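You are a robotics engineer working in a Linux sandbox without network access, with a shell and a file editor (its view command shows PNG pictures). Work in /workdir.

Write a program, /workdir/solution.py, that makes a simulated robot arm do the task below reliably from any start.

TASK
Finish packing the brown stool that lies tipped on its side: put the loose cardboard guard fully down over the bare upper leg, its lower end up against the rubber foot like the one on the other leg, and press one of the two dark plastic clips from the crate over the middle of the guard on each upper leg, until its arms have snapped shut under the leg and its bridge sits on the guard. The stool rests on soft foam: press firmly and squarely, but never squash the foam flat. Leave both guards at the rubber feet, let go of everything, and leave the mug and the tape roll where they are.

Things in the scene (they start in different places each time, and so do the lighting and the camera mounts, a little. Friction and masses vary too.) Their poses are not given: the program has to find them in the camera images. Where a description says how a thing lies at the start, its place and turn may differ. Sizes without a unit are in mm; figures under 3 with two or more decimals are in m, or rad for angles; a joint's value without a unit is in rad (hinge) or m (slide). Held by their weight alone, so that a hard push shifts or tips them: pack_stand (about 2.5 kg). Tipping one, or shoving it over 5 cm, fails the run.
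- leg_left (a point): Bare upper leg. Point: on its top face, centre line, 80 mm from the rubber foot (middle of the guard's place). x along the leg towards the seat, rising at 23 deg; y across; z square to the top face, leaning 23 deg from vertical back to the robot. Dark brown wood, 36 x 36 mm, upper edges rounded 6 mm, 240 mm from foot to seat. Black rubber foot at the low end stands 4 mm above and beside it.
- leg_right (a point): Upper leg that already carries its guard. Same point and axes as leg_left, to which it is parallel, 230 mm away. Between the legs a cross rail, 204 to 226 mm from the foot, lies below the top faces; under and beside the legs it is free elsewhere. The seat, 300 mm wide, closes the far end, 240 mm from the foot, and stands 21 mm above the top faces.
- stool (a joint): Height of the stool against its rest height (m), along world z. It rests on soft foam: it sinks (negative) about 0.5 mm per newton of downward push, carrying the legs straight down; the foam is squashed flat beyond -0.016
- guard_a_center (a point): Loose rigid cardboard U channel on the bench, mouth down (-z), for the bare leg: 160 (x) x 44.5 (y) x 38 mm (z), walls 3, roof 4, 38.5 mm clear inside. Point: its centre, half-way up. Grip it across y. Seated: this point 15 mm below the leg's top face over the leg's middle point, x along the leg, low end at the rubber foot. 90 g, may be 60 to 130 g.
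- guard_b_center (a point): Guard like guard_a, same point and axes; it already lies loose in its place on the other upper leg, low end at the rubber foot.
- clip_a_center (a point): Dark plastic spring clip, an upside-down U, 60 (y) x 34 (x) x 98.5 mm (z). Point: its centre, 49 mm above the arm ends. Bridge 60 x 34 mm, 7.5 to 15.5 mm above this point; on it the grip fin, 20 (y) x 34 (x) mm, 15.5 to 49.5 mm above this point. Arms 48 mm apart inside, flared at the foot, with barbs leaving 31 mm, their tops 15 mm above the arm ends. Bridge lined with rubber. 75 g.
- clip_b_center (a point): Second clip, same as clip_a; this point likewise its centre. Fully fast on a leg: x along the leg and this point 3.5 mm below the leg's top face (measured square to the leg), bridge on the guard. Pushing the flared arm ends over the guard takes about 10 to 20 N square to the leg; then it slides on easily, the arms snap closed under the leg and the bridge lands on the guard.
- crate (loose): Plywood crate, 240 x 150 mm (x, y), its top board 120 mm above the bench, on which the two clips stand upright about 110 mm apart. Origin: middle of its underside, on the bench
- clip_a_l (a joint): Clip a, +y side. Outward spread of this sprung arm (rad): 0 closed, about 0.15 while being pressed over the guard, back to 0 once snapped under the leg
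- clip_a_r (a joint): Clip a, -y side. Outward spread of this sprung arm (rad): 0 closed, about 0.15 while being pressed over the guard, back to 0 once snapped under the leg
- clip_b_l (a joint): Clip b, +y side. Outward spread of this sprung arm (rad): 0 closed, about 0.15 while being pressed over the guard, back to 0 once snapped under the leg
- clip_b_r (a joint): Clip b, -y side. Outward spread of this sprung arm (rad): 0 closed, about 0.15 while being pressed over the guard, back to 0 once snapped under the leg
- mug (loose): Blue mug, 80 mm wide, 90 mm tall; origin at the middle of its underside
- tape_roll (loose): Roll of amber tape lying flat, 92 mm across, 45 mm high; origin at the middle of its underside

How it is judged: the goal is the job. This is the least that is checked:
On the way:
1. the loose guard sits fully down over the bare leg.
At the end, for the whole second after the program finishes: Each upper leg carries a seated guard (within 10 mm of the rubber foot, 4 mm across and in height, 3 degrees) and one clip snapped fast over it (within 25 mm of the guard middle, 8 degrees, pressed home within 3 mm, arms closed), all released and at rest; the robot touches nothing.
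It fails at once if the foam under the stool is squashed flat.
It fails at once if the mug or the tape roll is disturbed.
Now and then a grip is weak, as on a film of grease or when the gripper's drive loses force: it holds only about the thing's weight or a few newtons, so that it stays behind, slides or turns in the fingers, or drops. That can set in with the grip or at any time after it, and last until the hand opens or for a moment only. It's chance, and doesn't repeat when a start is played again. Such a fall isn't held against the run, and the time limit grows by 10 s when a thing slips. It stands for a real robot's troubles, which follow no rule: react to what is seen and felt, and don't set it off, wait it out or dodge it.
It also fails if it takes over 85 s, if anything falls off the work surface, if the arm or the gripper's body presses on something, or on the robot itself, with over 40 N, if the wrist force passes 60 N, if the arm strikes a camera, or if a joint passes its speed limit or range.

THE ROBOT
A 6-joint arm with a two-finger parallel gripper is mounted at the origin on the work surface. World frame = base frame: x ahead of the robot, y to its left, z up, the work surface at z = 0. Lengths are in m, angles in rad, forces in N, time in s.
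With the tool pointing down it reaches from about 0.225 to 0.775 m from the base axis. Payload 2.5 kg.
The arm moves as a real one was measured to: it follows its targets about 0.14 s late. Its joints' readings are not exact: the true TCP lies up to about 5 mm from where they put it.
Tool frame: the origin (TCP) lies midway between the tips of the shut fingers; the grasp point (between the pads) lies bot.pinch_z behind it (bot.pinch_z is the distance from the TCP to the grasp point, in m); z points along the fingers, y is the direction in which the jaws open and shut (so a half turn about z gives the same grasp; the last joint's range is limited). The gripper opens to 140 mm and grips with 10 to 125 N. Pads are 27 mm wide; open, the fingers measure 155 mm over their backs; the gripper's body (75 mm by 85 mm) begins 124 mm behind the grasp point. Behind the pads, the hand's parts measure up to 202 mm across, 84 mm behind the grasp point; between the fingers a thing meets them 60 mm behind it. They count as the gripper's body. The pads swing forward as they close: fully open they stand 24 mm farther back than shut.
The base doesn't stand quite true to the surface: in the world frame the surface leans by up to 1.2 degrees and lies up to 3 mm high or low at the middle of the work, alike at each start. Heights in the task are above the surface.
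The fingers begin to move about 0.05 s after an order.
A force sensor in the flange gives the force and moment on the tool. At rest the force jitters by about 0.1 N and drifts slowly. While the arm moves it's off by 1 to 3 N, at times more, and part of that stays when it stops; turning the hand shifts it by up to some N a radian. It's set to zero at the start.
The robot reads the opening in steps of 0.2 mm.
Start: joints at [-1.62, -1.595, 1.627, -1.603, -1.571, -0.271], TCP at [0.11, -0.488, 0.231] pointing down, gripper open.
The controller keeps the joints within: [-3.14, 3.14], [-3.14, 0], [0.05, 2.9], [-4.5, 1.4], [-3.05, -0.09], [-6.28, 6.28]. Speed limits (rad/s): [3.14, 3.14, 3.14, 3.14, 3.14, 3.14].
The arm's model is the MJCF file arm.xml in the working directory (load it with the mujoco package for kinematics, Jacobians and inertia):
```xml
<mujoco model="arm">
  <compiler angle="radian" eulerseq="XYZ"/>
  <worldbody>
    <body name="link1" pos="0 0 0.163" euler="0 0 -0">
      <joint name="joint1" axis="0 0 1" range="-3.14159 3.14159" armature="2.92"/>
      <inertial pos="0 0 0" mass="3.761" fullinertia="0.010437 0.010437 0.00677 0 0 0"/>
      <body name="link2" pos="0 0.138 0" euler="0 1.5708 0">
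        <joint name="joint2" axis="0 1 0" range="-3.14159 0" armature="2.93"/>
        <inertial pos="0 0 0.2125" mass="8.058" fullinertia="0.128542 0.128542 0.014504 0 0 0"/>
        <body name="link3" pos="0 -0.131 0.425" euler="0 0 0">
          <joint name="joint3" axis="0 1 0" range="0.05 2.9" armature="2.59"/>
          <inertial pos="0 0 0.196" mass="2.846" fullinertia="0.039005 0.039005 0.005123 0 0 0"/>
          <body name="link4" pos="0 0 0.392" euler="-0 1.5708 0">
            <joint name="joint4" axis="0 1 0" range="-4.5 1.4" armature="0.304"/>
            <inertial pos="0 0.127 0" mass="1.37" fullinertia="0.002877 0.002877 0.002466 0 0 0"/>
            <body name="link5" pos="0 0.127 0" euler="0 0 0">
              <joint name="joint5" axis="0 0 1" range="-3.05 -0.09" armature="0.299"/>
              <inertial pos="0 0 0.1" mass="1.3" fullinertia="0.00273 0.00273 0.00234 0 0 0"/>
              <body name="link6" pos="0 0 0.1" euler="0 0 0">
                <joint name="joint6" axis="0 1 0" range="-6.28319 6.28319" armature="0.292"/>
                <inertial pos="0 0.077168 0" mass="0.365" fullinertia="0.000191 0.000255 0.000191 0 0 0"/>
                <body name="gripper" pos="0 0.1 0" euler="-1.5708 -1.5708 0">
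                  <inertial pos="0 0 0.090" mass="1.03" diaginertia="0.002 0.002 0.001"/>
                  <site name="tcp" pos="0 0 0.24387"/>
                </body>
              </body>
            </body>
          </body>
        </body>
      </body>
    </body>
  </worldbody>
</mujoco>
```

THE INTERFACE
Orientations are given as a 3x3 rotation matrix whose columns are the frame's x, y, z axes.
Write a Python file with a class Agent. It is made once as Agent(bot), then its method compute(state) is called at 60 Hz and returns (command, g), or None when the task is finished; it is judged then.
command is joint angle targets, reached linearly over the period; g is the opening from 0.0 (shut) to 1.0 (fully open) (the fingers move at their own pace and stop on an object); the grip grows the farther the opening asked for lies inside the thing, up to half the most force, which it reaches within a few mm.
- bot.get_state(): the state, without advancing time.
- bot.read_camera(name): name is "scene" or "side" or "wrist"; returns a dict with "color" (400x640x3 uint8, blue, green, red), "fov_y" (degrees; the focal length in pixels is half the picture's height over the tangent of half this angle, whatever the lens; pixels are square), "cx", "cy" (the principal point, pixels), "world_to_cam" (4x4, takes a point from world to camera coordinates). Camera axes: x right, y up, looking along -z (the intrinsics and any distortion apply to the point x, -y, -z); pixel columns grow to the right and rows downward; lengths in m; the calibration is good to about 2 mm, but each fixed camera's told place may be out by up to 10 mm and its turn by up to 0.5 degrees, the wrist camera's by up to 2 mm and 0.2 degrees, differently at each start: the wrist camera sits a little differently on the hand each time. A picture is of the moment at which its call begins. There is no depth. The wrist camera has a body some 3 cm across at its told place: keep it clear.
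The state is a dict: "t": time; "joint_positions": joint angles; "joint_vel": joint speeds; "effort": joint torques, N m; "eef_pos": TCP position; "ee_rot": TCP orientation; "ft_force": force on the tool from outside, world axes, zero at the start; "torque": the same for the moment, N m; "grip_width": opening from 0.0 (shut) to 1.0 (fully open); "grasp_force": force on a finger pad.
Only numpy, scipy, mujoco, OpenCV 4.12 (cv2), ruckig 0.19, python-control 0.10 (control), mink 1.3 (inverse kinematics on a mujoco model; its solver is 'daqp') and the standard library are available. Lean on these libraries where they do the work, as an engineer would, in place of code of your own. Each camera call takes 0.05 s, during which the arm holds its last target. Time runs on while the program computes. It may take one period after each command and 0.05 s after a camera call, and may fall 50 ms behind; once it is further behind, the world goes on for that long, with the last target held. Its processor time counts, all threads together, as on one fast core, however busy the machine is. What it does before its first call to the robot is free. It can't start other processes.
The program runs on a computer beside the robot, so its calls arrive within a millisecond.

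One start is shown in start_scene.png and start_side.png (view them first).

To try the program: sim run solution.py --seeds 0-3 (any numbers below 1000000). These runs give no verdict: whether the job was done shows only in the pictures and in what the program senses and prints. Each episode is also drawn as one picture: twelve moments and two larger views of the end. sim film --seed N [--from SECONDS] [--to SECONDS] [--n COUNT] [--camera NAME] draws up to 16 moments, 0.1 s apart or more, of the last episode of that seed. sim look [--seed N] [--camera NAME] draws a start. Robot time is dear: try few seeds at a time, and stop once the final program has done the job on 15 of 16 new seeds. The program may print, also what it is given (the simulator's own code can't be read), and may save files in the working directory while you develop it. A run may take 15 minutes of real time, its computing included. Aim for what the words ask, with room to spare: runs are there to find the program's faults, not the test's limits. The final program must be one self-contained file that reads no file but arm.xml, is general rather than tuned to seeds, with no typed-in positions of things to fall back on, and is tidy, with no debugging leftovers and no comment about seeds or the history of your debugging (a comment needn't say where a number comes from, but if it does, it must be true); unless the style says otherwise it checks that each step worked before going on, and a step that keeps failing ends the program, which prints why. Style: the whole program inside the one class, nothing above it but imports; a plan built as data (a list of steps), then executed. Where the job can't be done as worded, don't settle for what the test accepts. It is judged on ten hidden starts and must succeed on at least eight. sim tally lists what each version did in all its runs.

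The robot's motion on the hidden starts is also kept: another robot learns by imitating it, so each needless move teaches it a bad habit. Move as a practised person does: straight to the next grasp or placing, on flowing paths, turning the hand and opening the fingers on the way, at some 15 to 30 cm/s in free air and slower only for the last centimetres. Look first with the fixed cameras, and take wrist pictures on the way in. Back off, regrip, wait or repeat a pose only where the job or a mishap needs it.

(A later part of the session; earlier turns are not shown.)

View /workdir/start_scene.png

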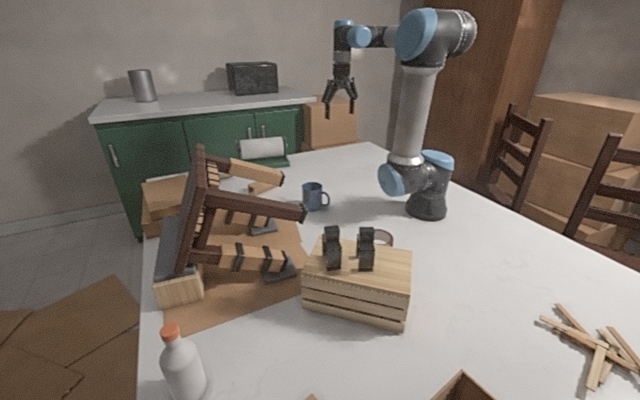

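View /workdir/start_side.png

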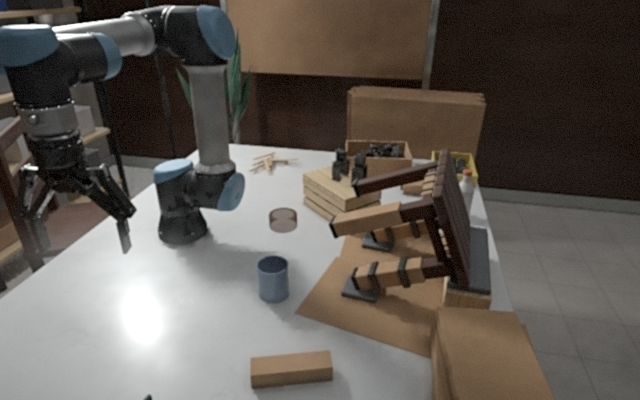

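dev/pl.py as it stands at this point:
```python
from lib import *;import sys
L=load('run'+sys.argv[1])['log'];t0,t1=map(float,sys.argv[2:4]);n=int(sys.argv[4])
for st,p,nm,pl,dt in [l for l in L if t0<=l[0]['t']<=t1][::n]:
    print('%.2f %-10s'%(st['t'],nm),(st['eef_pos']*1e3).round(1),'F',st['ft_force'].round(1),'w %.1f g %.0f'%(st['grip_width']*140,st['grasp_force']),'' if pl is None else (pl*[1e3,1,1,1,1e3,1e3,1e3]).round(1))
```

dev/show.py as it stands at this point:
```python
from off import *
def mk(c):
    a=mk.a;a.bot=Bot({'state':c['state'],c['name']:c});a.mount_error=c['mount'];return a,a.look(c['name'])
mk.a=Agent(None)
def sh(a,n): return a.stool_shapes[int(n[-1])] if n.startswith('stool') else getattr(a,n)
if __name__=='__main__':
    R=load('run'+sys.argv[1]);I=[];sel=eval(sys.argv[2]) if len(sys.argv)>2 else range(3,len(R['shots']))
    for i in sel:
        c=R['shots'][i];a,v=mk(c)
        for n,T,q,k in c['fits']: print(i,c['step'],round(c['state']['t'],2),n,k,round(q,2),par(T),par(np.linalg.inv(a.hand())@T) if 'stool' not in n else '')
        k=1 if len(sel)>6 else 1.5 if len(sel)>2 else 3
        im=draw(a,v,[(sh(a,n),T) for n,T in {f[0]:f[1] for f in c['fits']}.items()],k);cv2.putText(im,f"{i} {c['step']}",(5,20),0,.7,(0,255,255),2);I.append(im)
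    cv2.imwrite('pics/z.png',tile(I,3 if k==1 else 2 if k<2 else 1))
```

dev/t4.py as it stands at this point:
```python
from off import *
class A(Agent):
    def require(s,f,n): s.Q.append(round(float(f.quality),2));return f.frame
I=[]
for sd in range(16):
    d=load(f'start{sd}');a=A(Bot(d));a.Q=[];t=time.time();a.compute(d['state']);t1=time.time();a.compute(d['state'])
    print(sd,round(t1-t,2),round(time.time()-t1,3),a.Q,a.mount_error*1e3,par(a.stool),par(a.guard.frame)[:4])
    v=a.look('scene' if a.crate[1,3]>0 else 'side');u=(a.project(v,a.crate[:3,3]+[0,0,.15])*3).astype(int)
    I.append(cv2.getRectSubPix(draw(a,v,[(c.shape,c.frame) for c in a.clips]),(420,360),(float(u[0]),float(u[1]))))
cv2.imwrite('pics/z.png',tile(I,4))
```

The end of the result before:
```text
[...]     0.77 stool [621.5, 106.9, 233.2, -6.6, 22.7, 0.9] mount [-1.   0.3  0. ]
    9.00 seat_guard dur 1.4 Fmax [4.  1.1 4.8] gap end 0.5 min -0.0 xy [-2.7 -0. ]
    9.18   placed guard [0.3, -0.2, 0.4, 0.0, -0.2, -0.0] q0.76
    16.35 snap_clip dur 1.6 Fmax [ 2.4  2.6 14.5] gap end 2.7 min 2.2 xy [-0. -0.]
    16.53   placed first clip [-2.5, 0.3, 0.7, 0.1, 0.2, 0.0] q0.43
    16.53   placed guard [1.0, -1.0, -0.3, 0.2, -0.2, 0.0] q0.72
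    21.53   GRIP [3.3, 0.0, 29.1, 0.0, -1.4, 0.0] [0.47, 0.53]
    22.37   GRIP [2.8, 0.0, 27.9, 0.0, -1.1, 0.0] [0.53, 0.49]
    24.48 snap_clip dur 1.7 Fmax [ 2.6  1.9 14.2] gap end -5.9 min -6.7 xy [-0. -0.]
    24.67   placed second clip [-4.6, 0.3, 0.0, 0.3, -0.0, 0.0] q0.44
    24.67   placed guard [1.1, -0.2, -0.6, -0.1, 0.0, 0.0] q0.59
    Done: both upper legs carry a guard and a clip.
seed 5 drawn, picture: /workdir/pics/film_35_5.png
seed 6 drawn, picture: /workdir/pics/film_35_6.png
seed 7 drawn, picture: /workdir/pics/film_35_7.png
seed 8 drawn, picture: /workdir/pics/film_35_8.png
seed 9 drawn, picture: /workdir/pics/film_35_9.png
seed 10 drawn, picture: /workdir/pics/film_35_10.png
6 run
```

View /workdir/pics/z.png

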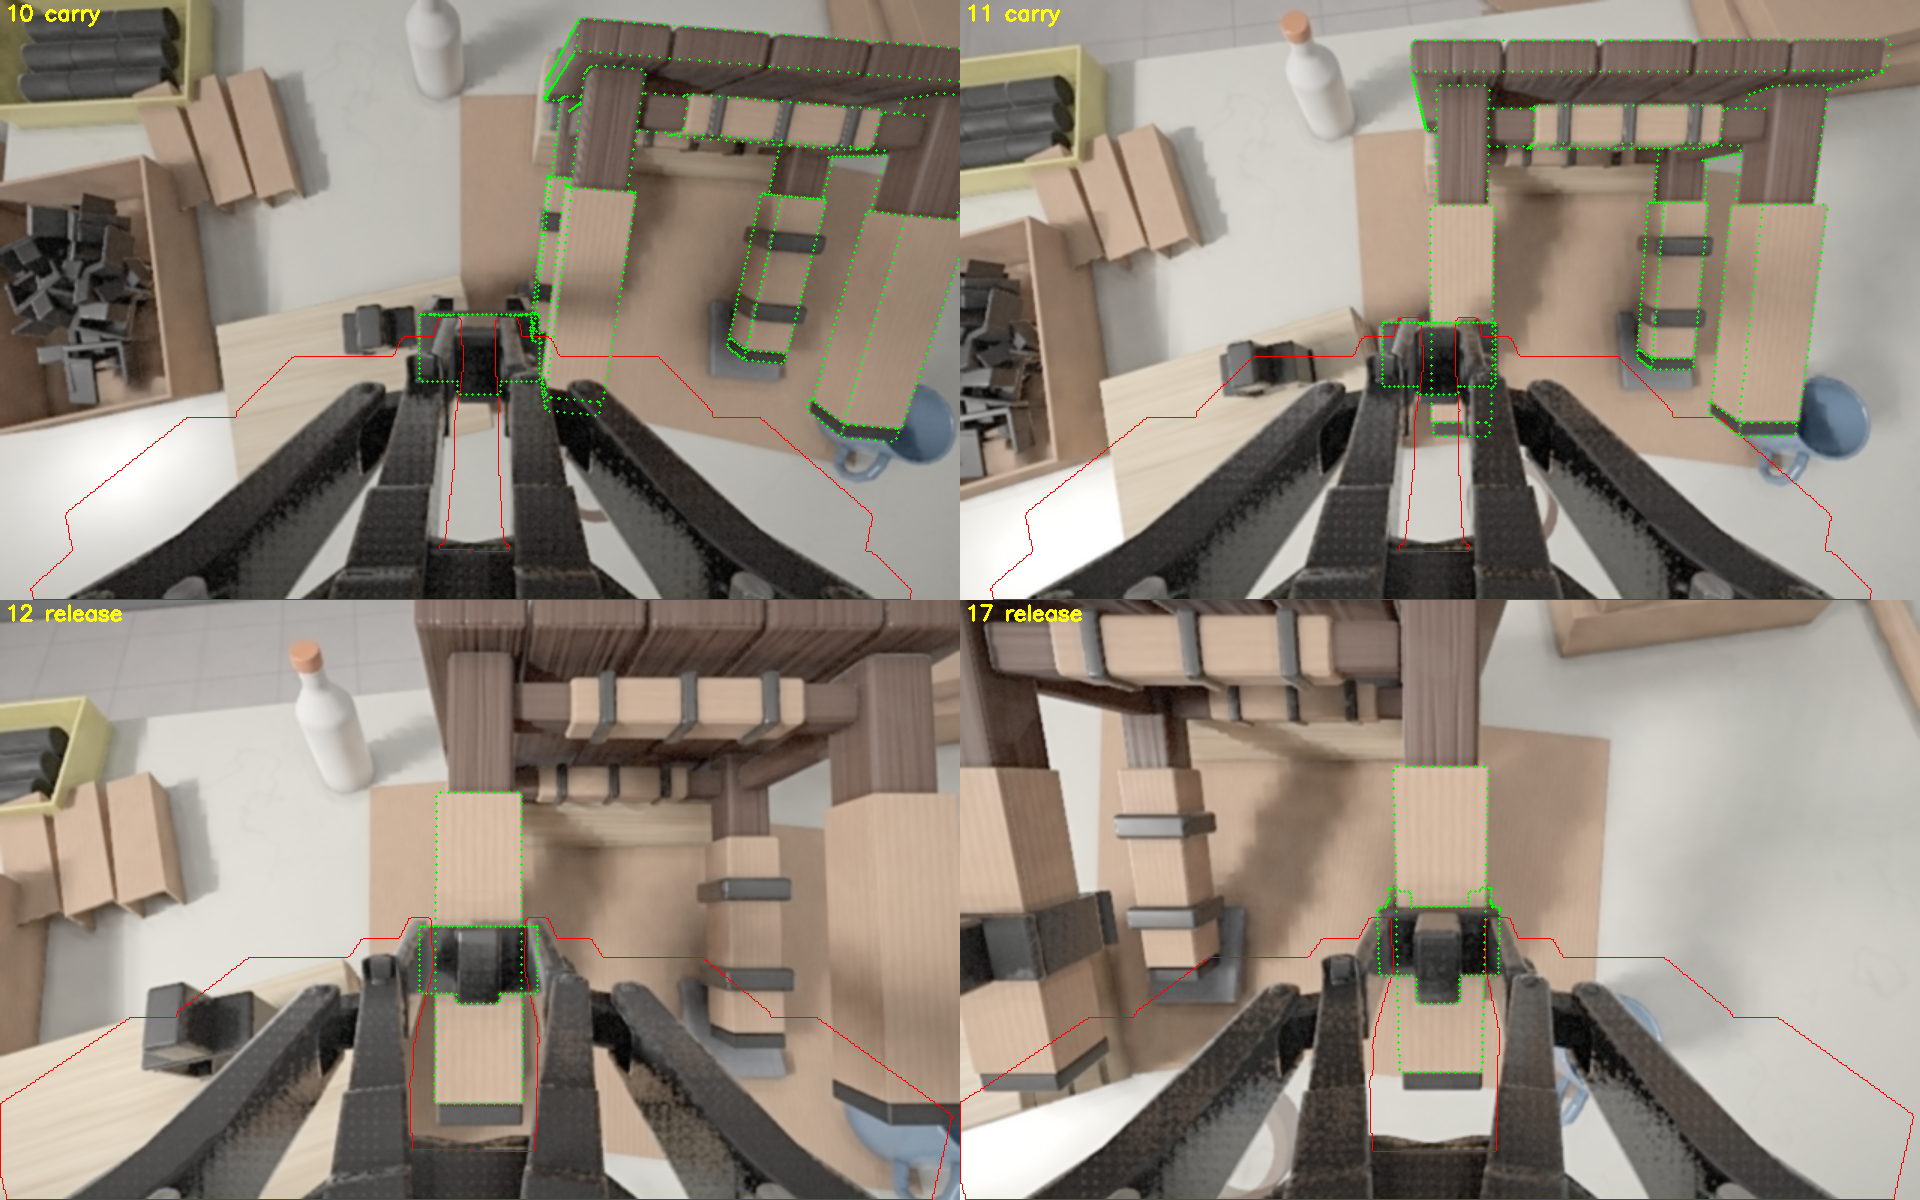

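```bash
cd /workdir/dev; python pl.py 7 15.2 17 6; python pl.py 7 21.3 22.2 4; cat > t8.py <<'E'
from show import *
import itertools
I=[];G=[]
for sd in (0,5,6,7,8,9,10):
    R=load(f'run{sd}');m=0
    for k,g in itertools.groupby(R['log'],lambda l:l[2]):
        F=np.array([l[0]['ft_force'] for l in g])[15:-25]
        if k in('fetch','carry'): S=(F[2:]+F[1:-1]+F[:-2])/3;m=max(m,np.linalg.norm(S[12:]-S[:-12],axis=1).max())
    print(sd,'max dF',round(m,1))
    for i,c in enumerate(R['shots']):
        if c.get('step')=='carry' and 'clip' in c['held'][0] and sd in(0,5,8,9,10):
            im=zoom(c['color'],260,175,380,280,3.3,.6);cv2.putText(im,f'{sd}/{i}',(5,20),0,.7,(0,255,255),2);I.append(im)
        if c.get('step')=='release':
            im=zoom(c['color'],270,295,370,375,3,.5);cv2.putText(im,f'{sd}/{i}',(5,20),0,.7,(0,255,255),2);G.append(im)
cv2.imwrite('pics/z.png',tile(I,4));cv2.imwrite('pics/z2.png',tile(G,6))
E
python t8.py
```

View /workdir/pics/z.png

View /workdir/pics/z2.png

```text
15.21 snap_clip  [514.7  -1.9 289.3] F [-6.7  1.   3.5] w 17.4 g 64 [55.4  0.6 -0.1  2.1 -0.  -0.  45.5]
15.31 snap_clip  [515.2  -1.9 283.7] F [-10.4   0.8  14. ] w 17.4 g 65 [53.7  0.7 -0.8 10.8 -0.  -0.  40.2]
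15.41 snap_clip  [515.3  -1.8 278.9] F [-13.8   1.7  18.3] w 17.4 g 65 [52.3  0.8 -1.  18.6 -0.  -0.  38.6]
15.51 snap_clip  [515.4  -1.8 276.6] F [-15.9   1.9  22.7] w 17.4 g 66 [51.9 -0.1  0.  23.9 -0.  -0.  38.2]
15.61 snap_clip  [515.4  -1.5 275.7] F [-15.8   1.6  23.1] w 17.4 g 66 [51.9 -0.8 -0.6 26.7 -0.  -0.  38.4]
15.71 snap_clip  [515.5  -1.1 275.5] F [-15.4   1.4  23.7] w 17.4 g 66 [51.7 -0.1 -1.2 26.5 -0.  -0.  38.1]
15.81 snap_clip  [515.5  -0.5 275.4] F [-16.    1.5  24. ] w 17.4 g 66 [51.5 -0.  -0.9 26.4 -0.  -0.  37.9]
15.91 snap_clip  [515.6   0.  275.2] F [-16.    2.   24.3] w 17.4 g 66 [51.6 -0.4 -0.2 27.  -0.  -0.  38. ]
16.01 snap_clip  [515.6   0.7 275.2] F [-16.2   1.8  24.2] w 17.4 g 66 [51.7 -0.2 -0.5 27.2 -0.  -0.  38. ]
16.11 snap_clip  [515.7   1.  275.3] F [-16.2   1.9  24.3] w 17.4 g 66 [51.6 -0.1 -0.9 27.  -0.  -0.  38. ]
16.21 snap_clip  [515.7   1.1 275.3] F [-16.1   1.7  24.1] w 17.4 g 66 [51.5 -0.3 -0.3 26.7 -0.  -0.  37.9]
16.31 snap_clip  [515.7   1.2 275.2] F [-16.1   1.8  24. ] w 17.4 g 66 [51.4 -0.2 -0.3 26.8 -0.  -0.  37.9]
16.41 snap_clip  [515.7   1.2 275.2] F [-16.1   1.5  24.2] w 17.4 g 66 [51.6 -0.1 -0.4 27.1 -0.  -0.  37.9]
16.51 snap_clip  [515.7   1.2 275.2] F [-16.1   1.9  24.2] w 17.4 g 66 [51.3 -0.4 -0.7 26.7 -0.  -0.  37.7]
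16.61 snap_clip  [515.7   1.2 275.1] F [-16.2   1.9  24. ] w 17.4 g 66 [51.5 -0.1 -0.4 27.1 -0.  -0.  37.9]
16.71 snap_clip  [515.7   1.2 275.1] F [-15.9   1.8  23.9] w 17.4 g 66 [51.5 -0.  -0.5 26.9 -0.  -0.  37.8]
16.81 snap_clip  [515.7   1.2 275.1] F [-15.8   1.3  24.2] w 17.4 g 66 [51.3 -0.3 -0.3 26.8 -0.  -0.  37.8]
16.91 snap_clip  [515.7   1.2 275.1] F [-16.1   1.4  24.4] w 17.4 g 66 [51.4 -0.2 -0.6 26.9 -0.  -0.  37.8]
21.31 snap_clip  [512.9  -2.  296.4] F [-4.9  2.4 -1.4] w 17.4 g 63 [62.1 -0.2 -0.  -0.3  0.  -0.  53.5]
21.38 snap_clip  [514.1  -2.1 292.7] F [-4.9  2.4 -0.5] w 17.4 g 63 [58.2  0.1  0.4 -0.2  0.  -0.  49.5]
21.44 snap_clip  [514.8  -2.1 288.9] F [-7.6  1.7  5. ] w 17.4 g 64 [56.   0.4 -0.3  3.5  0.  -0.  45.5]
21.51 snap_clip  [515.1  -2.1 285.2] F [-9.8  2.1  9.2] w 17.4 g 64 [54.8 -0.3 -0.4  9.5  0.  -0.  41.7]
21.57 snap_clip  [515.3  -2.  281.5] F [-12.    1.8  14.9] w 17.4 g 65 [53.3 -0.  -0.3 14.3  0.  -0.  39.9]
21.64 snap_clip  [515.4  -2.  278.7] F [-14.2   1.7  18.5] w 17.4 g 65 [52.3 -0.3 -0.4 18.6  0.  -0.  38.9]
21.71 snap_clip  [515.4  -2.  276.9] F [-13.4   1.1  20.7] w 17.4 g 65 [51.8  0.  -0.  21.8  0.  -0.  38.3]
21.77 snap_clip  [515.4  -1.8 275.5] F [-6.6  1.3 12.4] w 17.4 g 64 [49.1  0.7 -1.5 18.3  0.  -0.  36.4]
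21.84 snap_clip  [514.8  -1.5 272.4] F [-4.8  1.5  1.1] w 17.4 g 63 [39.3  0.7 -0.7  0.6  0.  -0.  32.4]
21.91 snap_clip  [514.7  -1.4 269.3] F [-4.2  1.9  0.4] w 17.4 g 63 [37.2  1.4 -0.5  1.6  0.  -0.  28.4]
21.98 snap_clip  [514.8  -1.4 265.6] F [-5.7  2.2  0.4] w 17.4 g 63 [33.3  0.4 -0.2  0.7  0.  -0.  24.4]
22.04 snap_clip  [515.6  -1.4 261.8] F [-5.7  1.1  1.1] w 17.4 g 63 [29.8 -0.   0.2  1.6  0.  -0.  20.4]
22.11 snap_clip  [516.8  -1.4 258. ] F [-5.3  1.6  0.7] w 17.4 g 63 [25.8 -0.1 -0.1  1.4  0.  -0.  16.4]
22.18 snap_clip  [518.2  -1.4 254.3] F [-5.9  1.9 -0. ] w 17.4 g 63 [21.5 -0.6 -0.8  0.7  0.  -0.  12.4]
0 max dF 5.7
5 max dF 5.2
6 max dF 5.5
Traceback (most recent call last):
  File "/workdir/dev/t8.py", line 8, in <module>
    if k in('fetch','carry'): S=(F[2:]+F[1:-1]+F[:-2])/3;m=max(m,np.linalg.norm(S[12:]-S[:-12],axis=1).max())
                                                                 ~~~~~~~~~~~~~~~~~~~~~~~~~~~~~~~~~~~~~~~~~^^
ValueError: zero-size array to reduction operation maximum which has no identity
```

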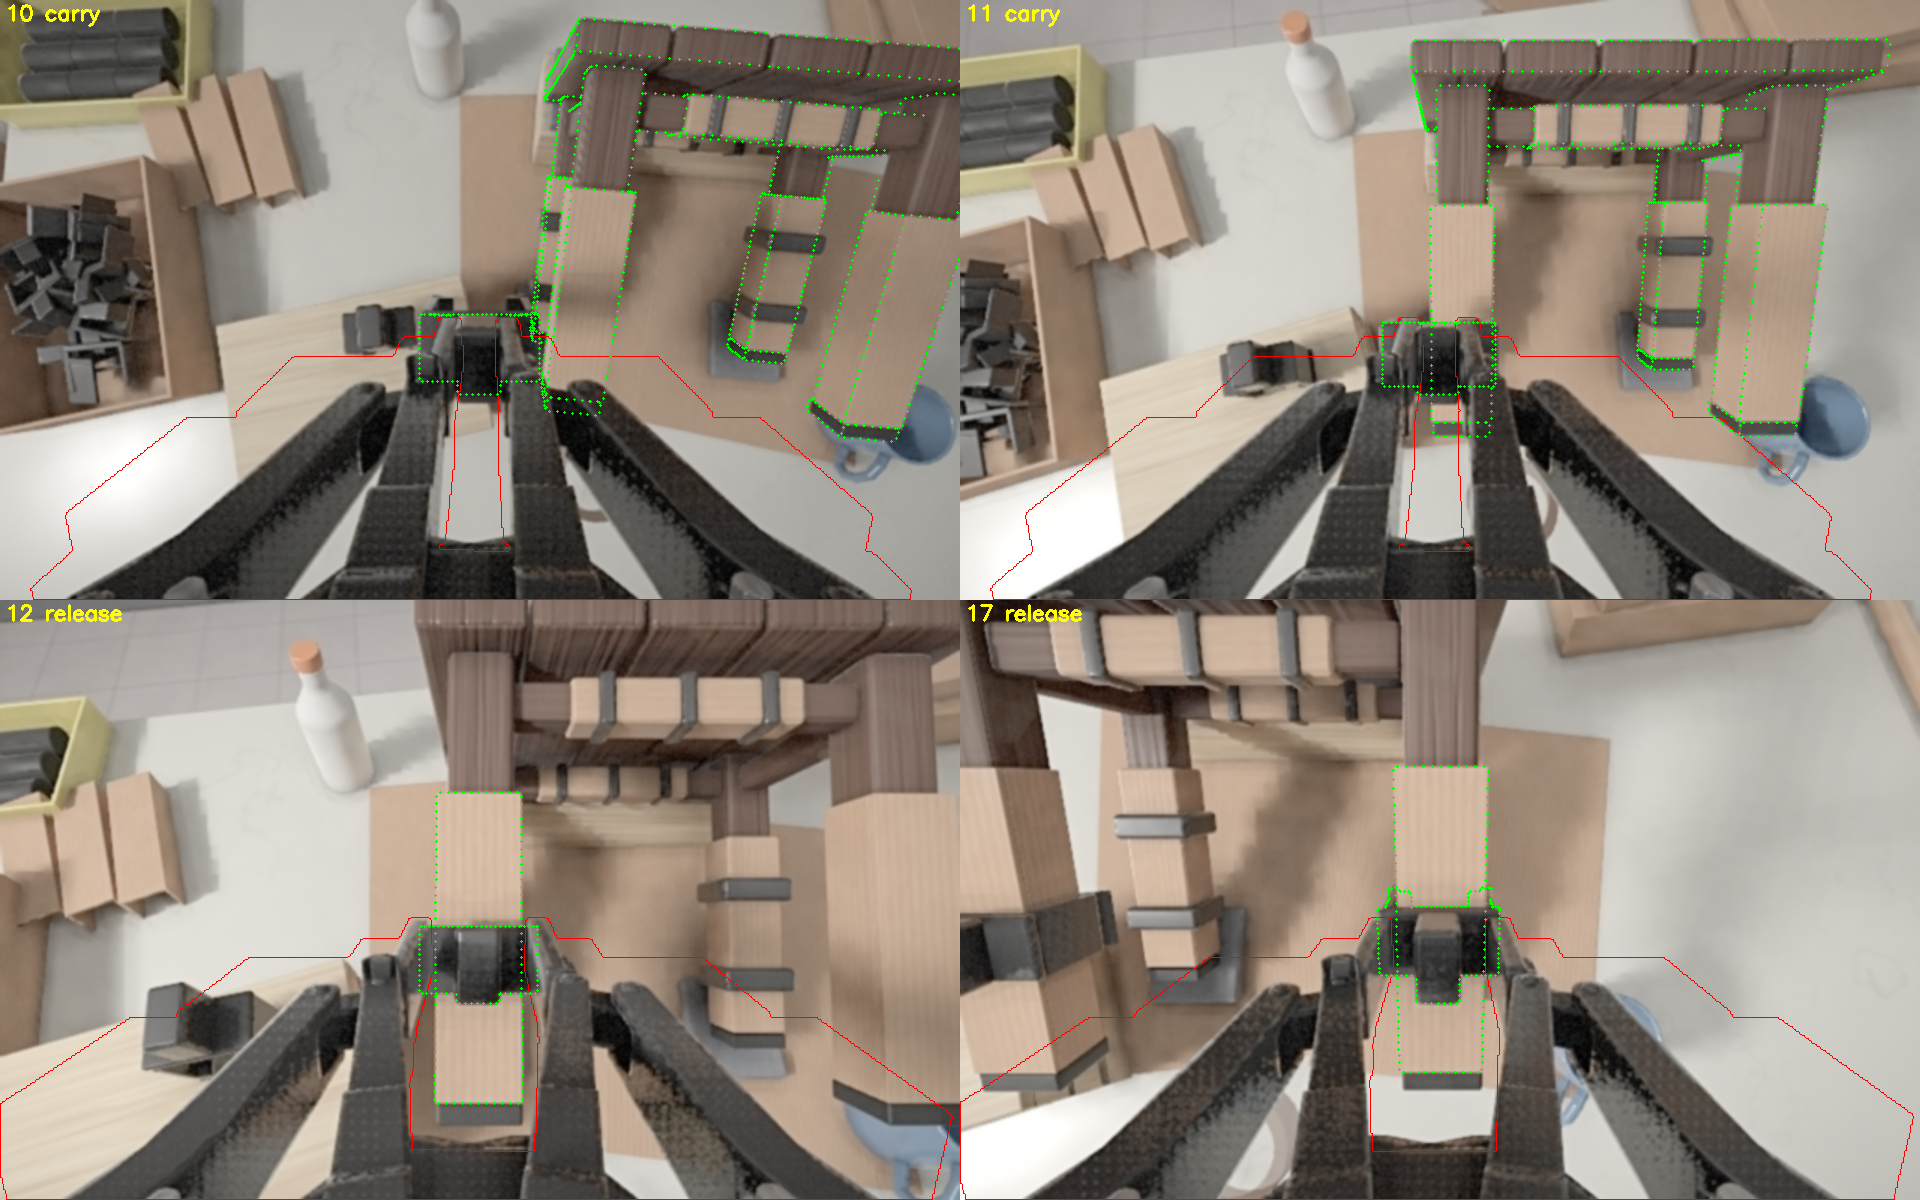

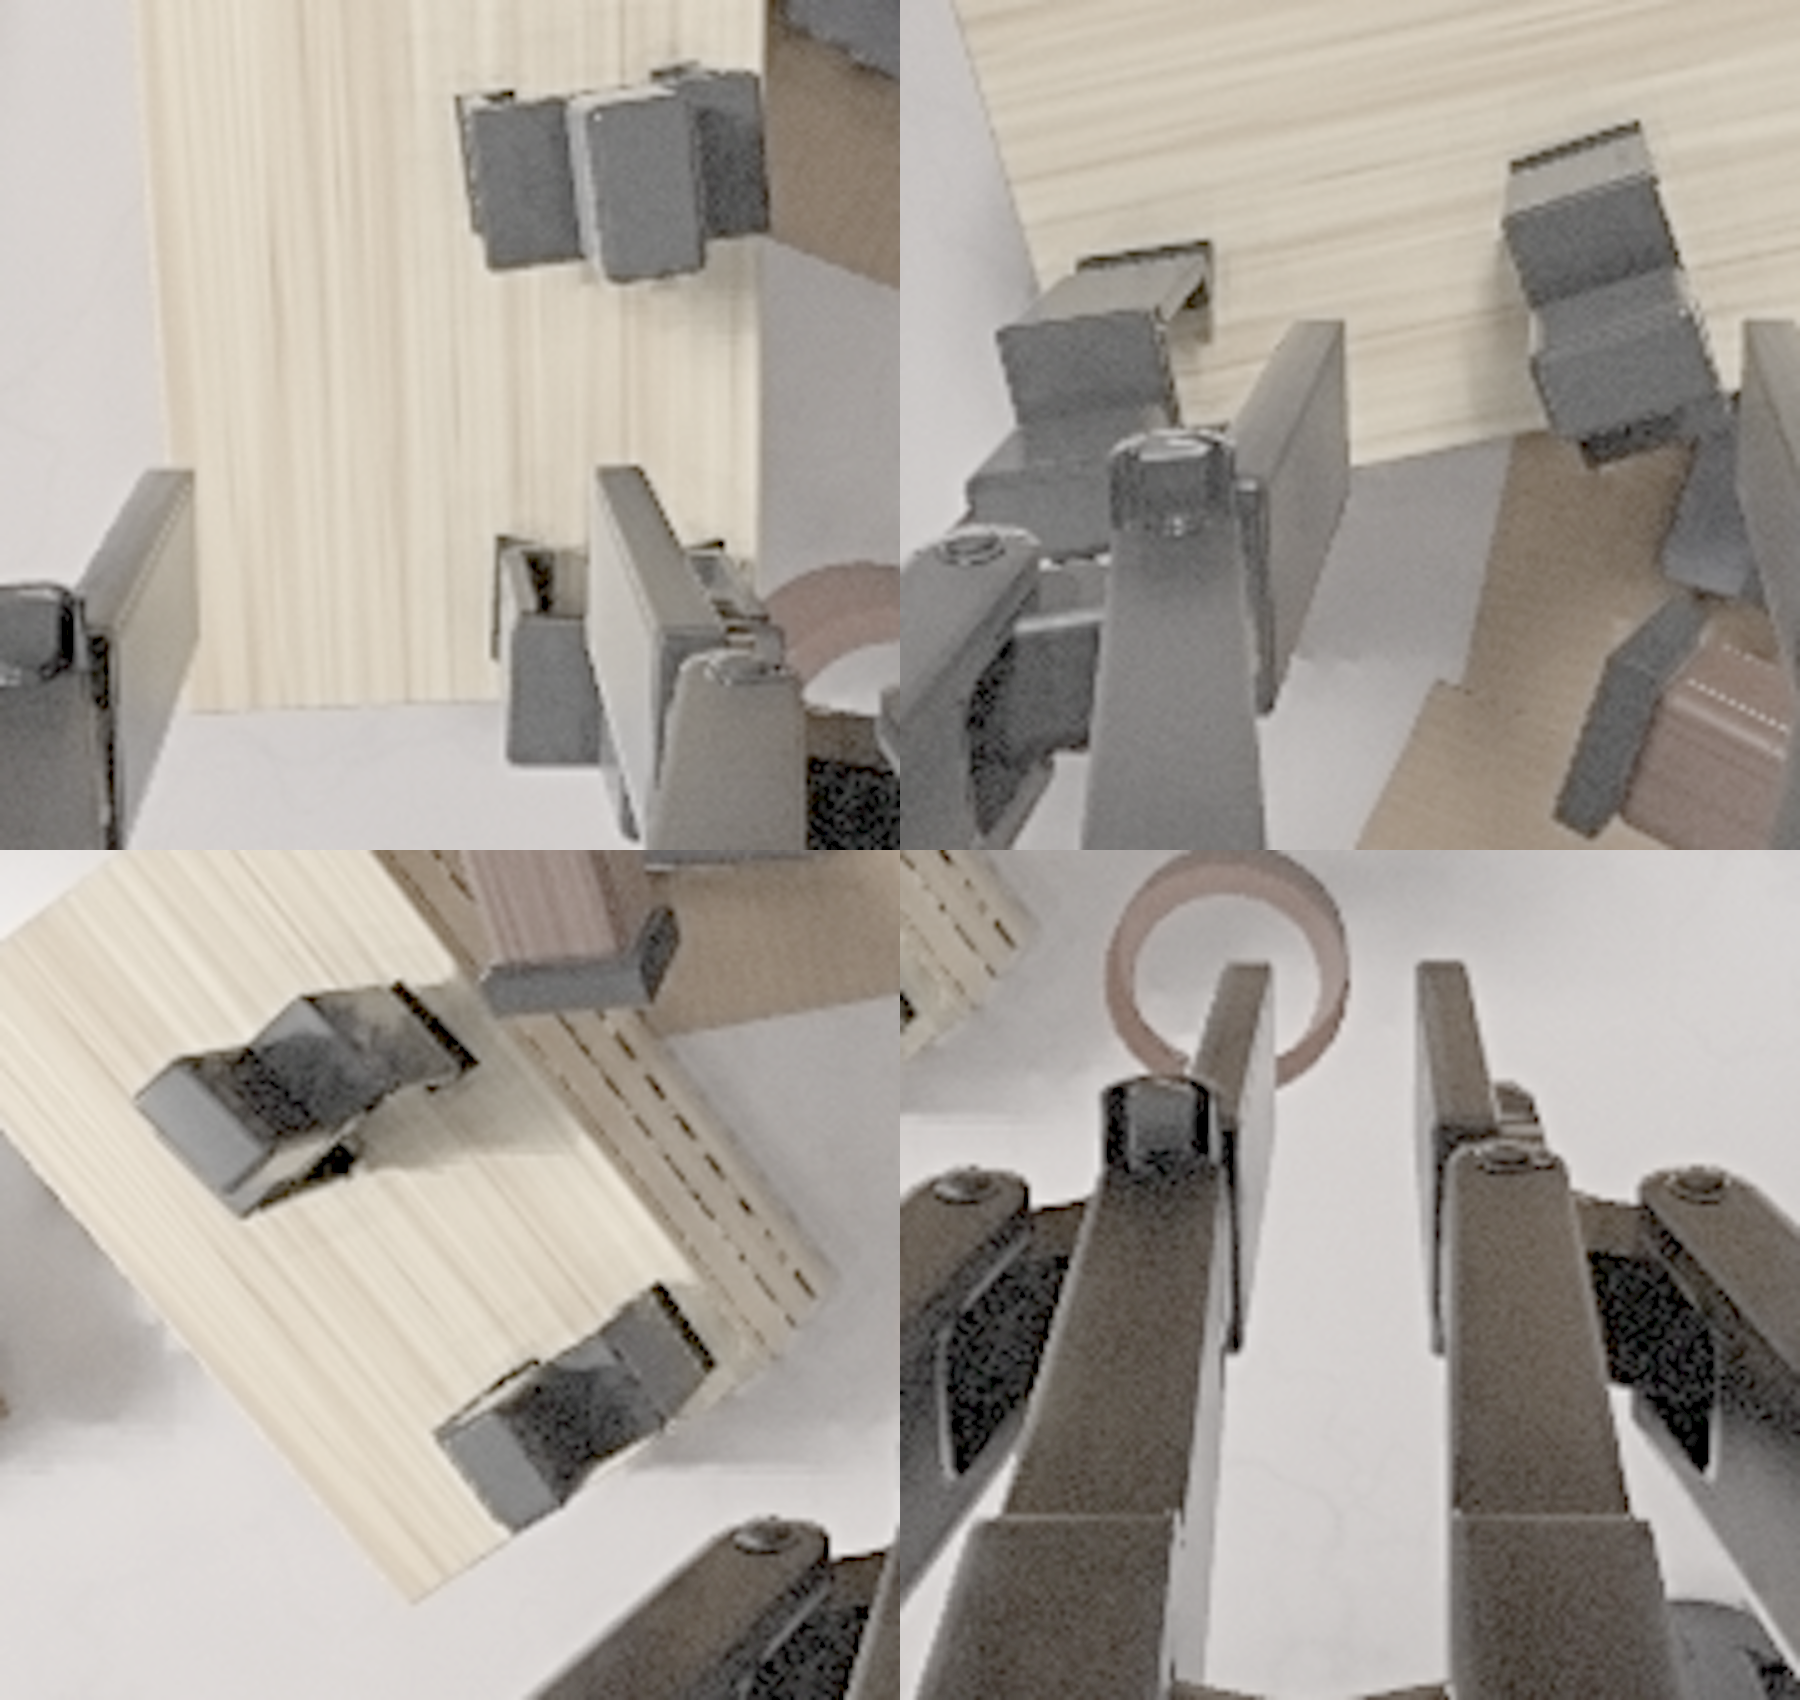

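```bash
cd /workdir/dev; sed -i "s/if k in('fetch','carry'): S/if k in('fetch','carry') and len(F)>20: S/" t8.py; python t8.py
```

View /workdir/pics/z.png

View /workdir/pics/z2.png

```text
0 max dF 5.7
5 max dF 5.2
6 max dF 5.5
7 max dF 5.0
8 max dF 4.5
9 max dF 4.5
10 max dF 6.0
```

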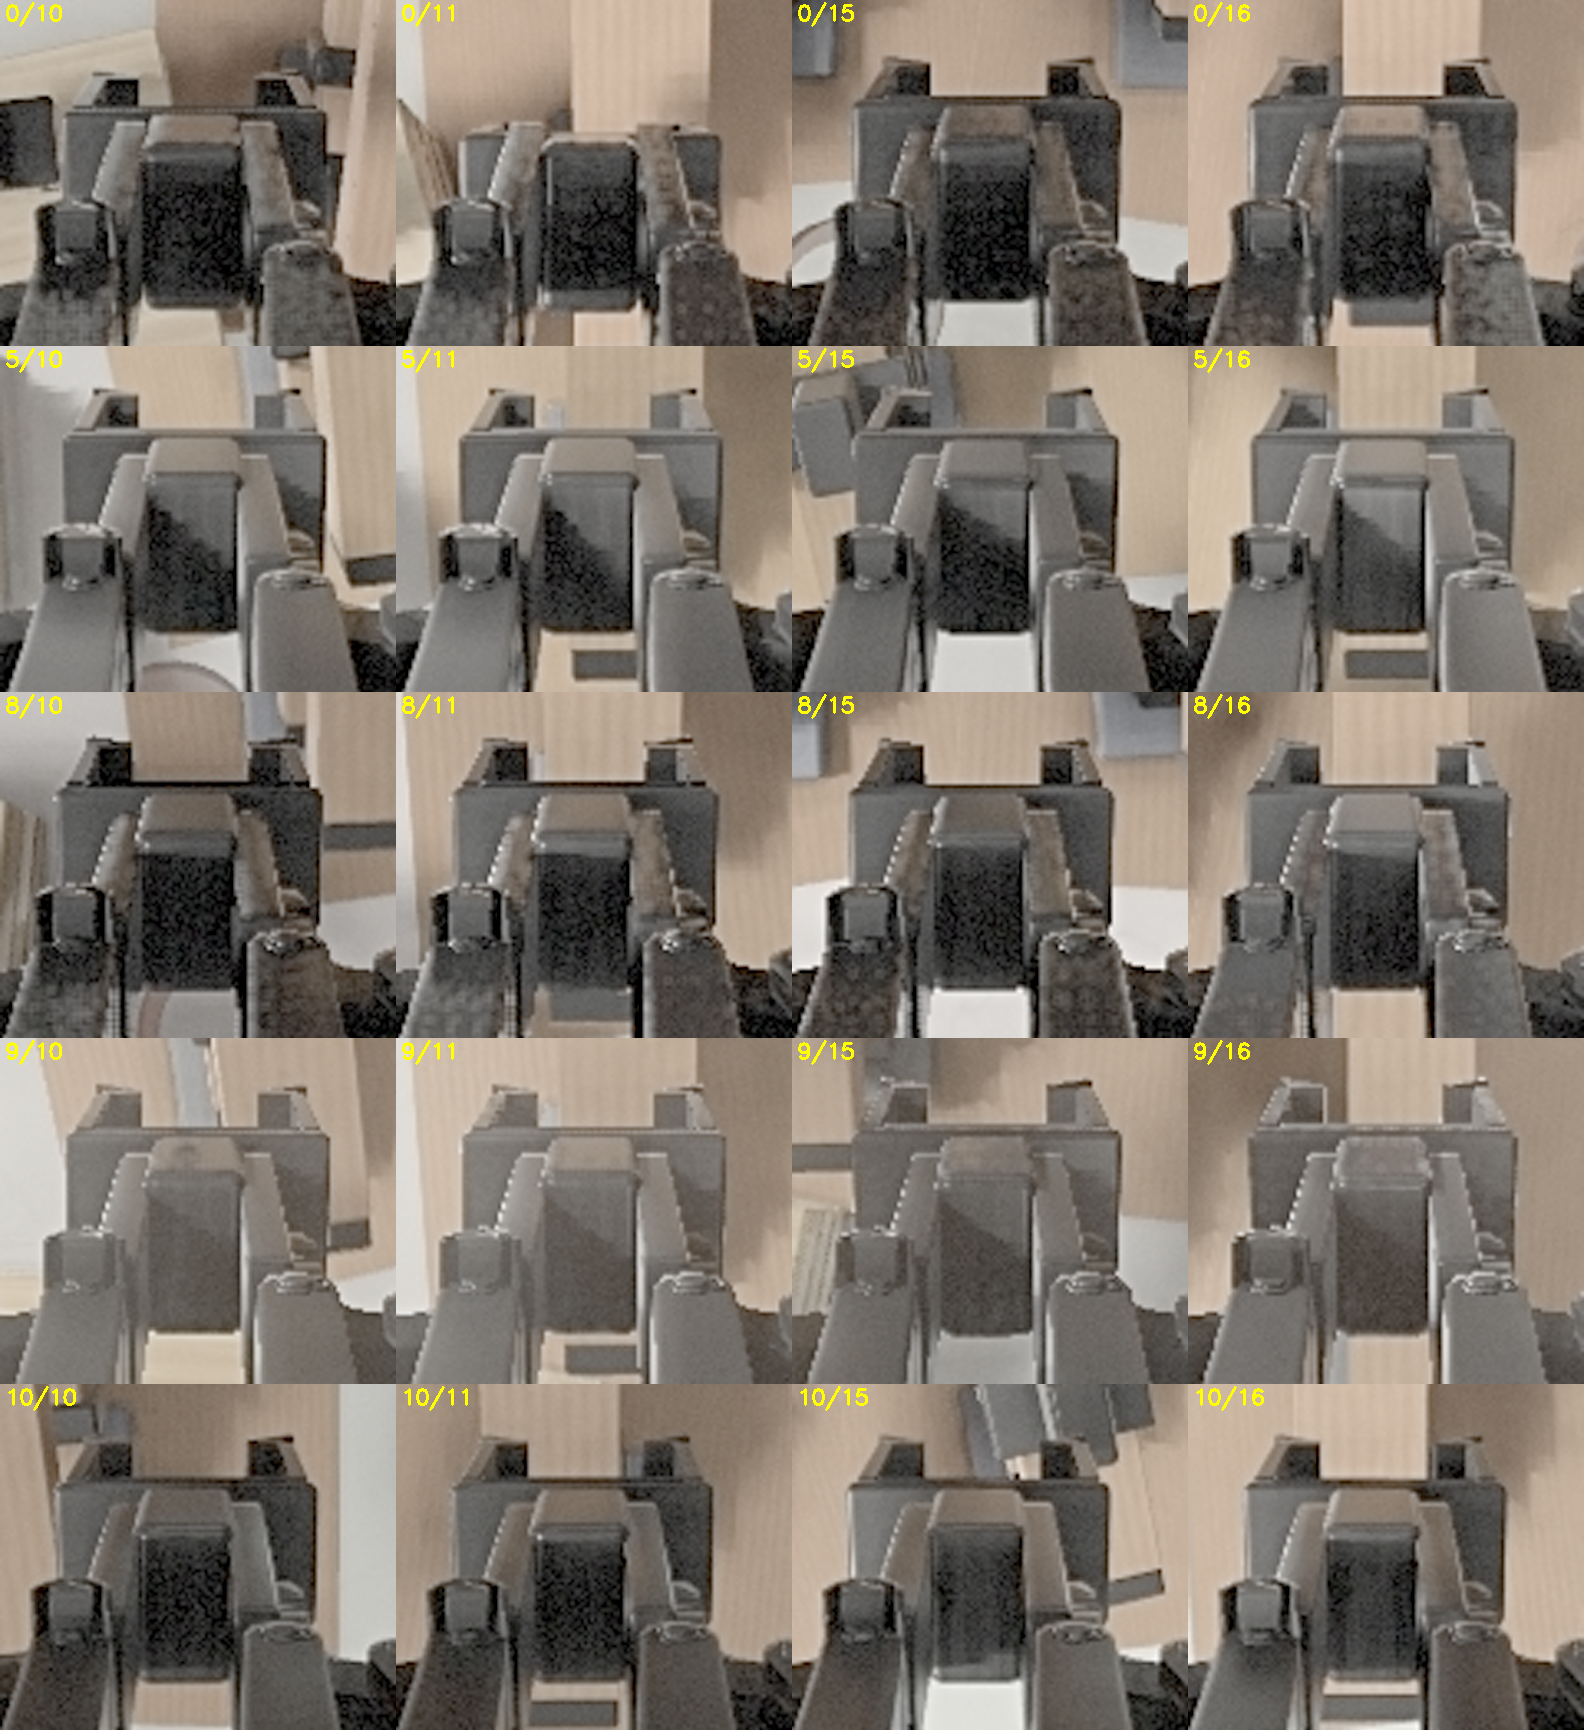

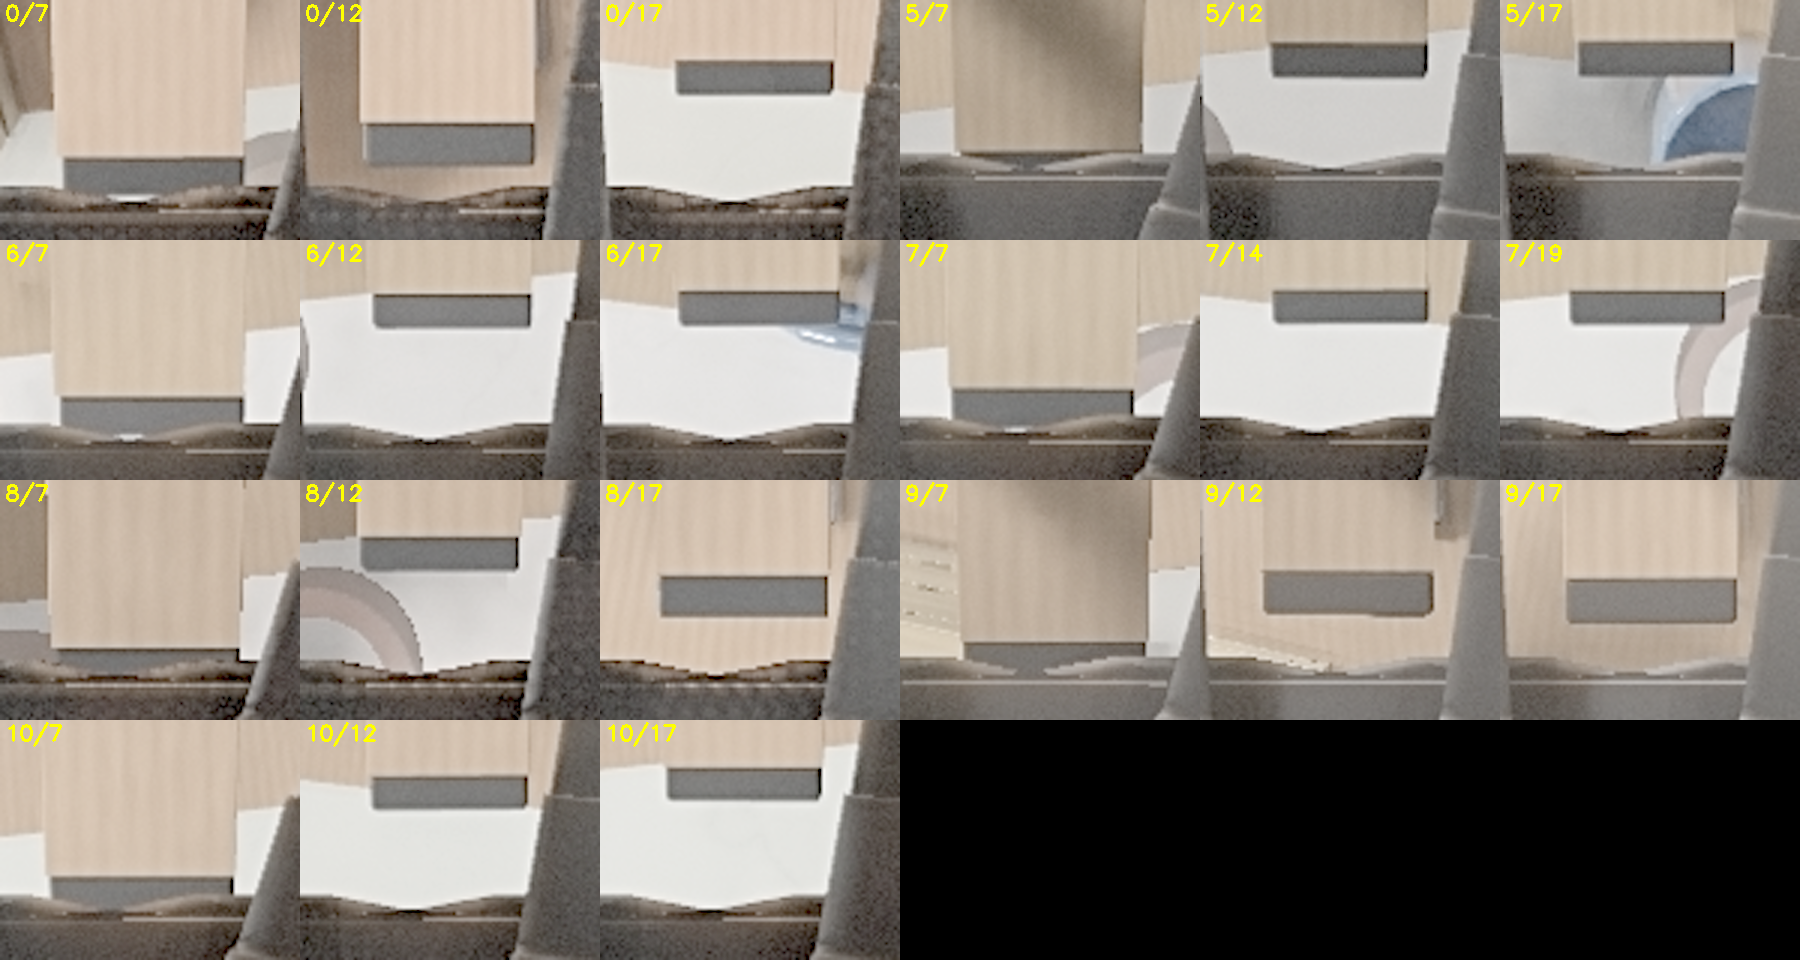

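```bash
cd /workdir/dev; cat > t9.py <<'E'
from show import *
import mujoco
a=mk.a;X=[];Y=[]
for sd in (0,1,3,4,5,6,7,8,9,10):
    R=load(f'run{sd}');cur=[]
    for i,c in enumerate(R['shots']):
        if c.get('step') not in('carry','release'): continue
        v=mk(c)[1];st=c['state']
        for n,T,q,k in c['fits']:
            if 'stool' not in n and (c['step']=='carry' or 'clip' in n): a.cover(v,T,sh(a,n).boxes)
        for f in c['frames'][1:]: a.cover(v,f,a.clip_shape.boxes)
        g=c['held'] and c['held'][0]=='guard'
        T=a.fit([v],a.stool_shapes[not g],c['fits'][-1][1] if c['step']=='carry' else c['stool'],[.01]*3+[.002]*3,(6,4,3,2)).frame
        J=np.zeros((6,6));a.data.qpos[:]=st['joint_positions'];mujoco.mj_forward(a.model,a.data);mujoco.mj_jacSite(a.model,a.data,J[:3],J[3:],0);V=J@st['joint_vel']
        vel=V[:3]+np.cross(V[3:],T[:3,3]-st['eef_pos'])
        if c['step']=='carry': cur.append((T,vel))
        else:
            print(sd,i,' | '.join(f"{par(np.linalg.inv(T)@t)[:3]} v{(u@T[:3,:3]*1e3).round()}" for t,u in cur[-2:]))
            for t,u in cur[-2:]: X.append(u);Y.append(t[:3,3]-T[:3,3])
            cur=[]
X=np.array(X);Y=np.array(Y)
for k in(0,1): print((X[k::2]*Y[k::2]).sum(0)/(X[k::2]**2).sum(0),Y[k::2].std(0),Y[k::2].mean(0))
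E
python t9.py
```

```text
0 7 [0.9 1.2 4.1] v[-101.  274.   31.] | [-0.9 -0.3 -0.5] v[  32.   86. -105.]
0 12 [-1.8 -0.1  0.7] v[ -62. -279.   32.] | [-1.1 -0.3  0.1] v[  81. -121.  -69.]
0 17 [-1.5  0.8 -0.2] v[ 125. -275.    8.] | [-0.3  1.  -0.1] v[ 67. -71. -96.]
1 7 [-1.2  0.6 -1.1] v[ 136. -171.   68.] | [-0.9  0.7 -0.1] v[ 24. -18. -83.]
1 12 [ 1.7  0.7 -0.2] v[ 280.  213. -151.] | [0.1 0.6 0.2] v[  -0.   68. -123.]
1 17 [2.3 1.1 1.3] v[ 65. 311.  37.] | [-0.3  0.4 -0. ] v[ 18.  95. -99.]
3 7 [2.1 0.4 2.1] v[-21. 276.  41.] | [-0.8  0.6  0.5] v[ -19.   83. -110.]
3 12 [-2.4  1.5  0.5] v[ 313. -264.  -84.] | [-0.8  0.4  0.4] v[-20. -94. -99.]
3 17 [-3.   1.   0.5] v[ 128. -227.    2.] | [-0.5  0.4  1. ] v[  -3.  -63. -121.]
4 7 [-0.8 -0.   1. ] v[ -11. -200.  111.] | [-0.2  1.1  1.2] v[ -13.  -32. -112.]
4 12 [0.8 1.  0.4] v[116. 238.  35.] | [0.  0.6 0.3] v[-60. 113. -24.]
4 17 [0.7 0.6 0.4] v[-82. 258.   3.] | [-0.8  0.4  0.1] v[ -29.   64. -119.]
5 7 [ 1.6 -0.3 -0.9] v[-11. 317.  57.] | [-1.4  0.5  0.4] v[  17.   89. -101.]
5 12 [-1.9  0.3  0.7] v[ 291. -182.   -1.] | [-1.3  0.1 -0.1] v[  41. -109.  -54.]
5 17 [-3.4  1.2 -0.8] v[  63. -258.    8.] | [-0.6  1.   0.1] v[  -2.  -61. -121.]
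6 7 [ 2.7 -0.   0.7] v[ 24. 255. -13.] | [0.1 0.2 0.4] v[  43.   72. -106.]
6 12 [-1.6  0.5  0.5] v[  37. -248.   50.] | [-0.8  0.2  0.4] v[  -7. -124.  -48.]
6 17 [-3.4  1.3 -0.5] v[  -6. -272.  -18.] | [-0.3  0.6  0.4] v[-27. -98. -93.]
7 7 [-0.6 -0.2 -0.4] v[ 217.   -6. -104.] | [-0.1  0.  -0.1] v[ 101.   -3. -108.]
7 14 [-0.8  0.6  0.4] v[-0.  0. 27.] | [-0.7  0.6  0.5] v[ 27. -13. -78.]
7 19 [ 1.3  1.1 -0.7] v[-11. 296.  30.] | [-1.   0.1  0.4] v[  -3.   56. -125.]
8 7 [ 3.2  0.9 -0.9] v[ 83. 266.  34.] | [-0.4  0.7 -0. ] v[  10.   70. -118.]
8 12 [-0.7 -1.3 -0.7] v[ 248. -187.  -72.] | [-0.5 -0.5 -0.9] v[  53.  -72. -103.]
8 17 [-1.  -0.6 -1.4] v[ 145. -224.  -11.] | [ 0.1  0.8 -1. ] v[ 113.  -70. -103.]
9 7 [ 2.4  0.6 -0.7] v[ 86. 292.  -7.] | [-1.2  1.   0.3] v[  23.   70. -117.]
9 12 [ 0.9 -0.   1.6] v[340. -35. -40.] | [-0.5 -0.3  0.7] v[131. -71. -50.]
9 17 [-1.5 -0.6 -0.8] v[ 136. -257.   17.] | [-0.4  0.8 -0.6] v[ 42. -89. -88.]
10 7 [-0.7  0.  -0.1] v[ 181. -192.   -3.] | [ 0.1  0.3 -0.2] v[  26.  -77. -159.]
10 12 [0.1 0.6 1. ] v[-40. 278.  77.] | [-0.6  0.7  0.8] v[ 32. 113. -62.]
10 17 [1.4 0.8 0.5] v[ -1. 309.  22.] | [-1.   0.2  0.7] v[   4.   76. -113.]
[-0.0017  0.0005  0.002 ] [0.0016 0.0007 0.0014] [-0.0002  0.0005  0.0002]
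[-0.0059  0.0006  0.0002] [0.0005 0.0004 0.0005] [-0.0006  0.0004 -0.    ]
```

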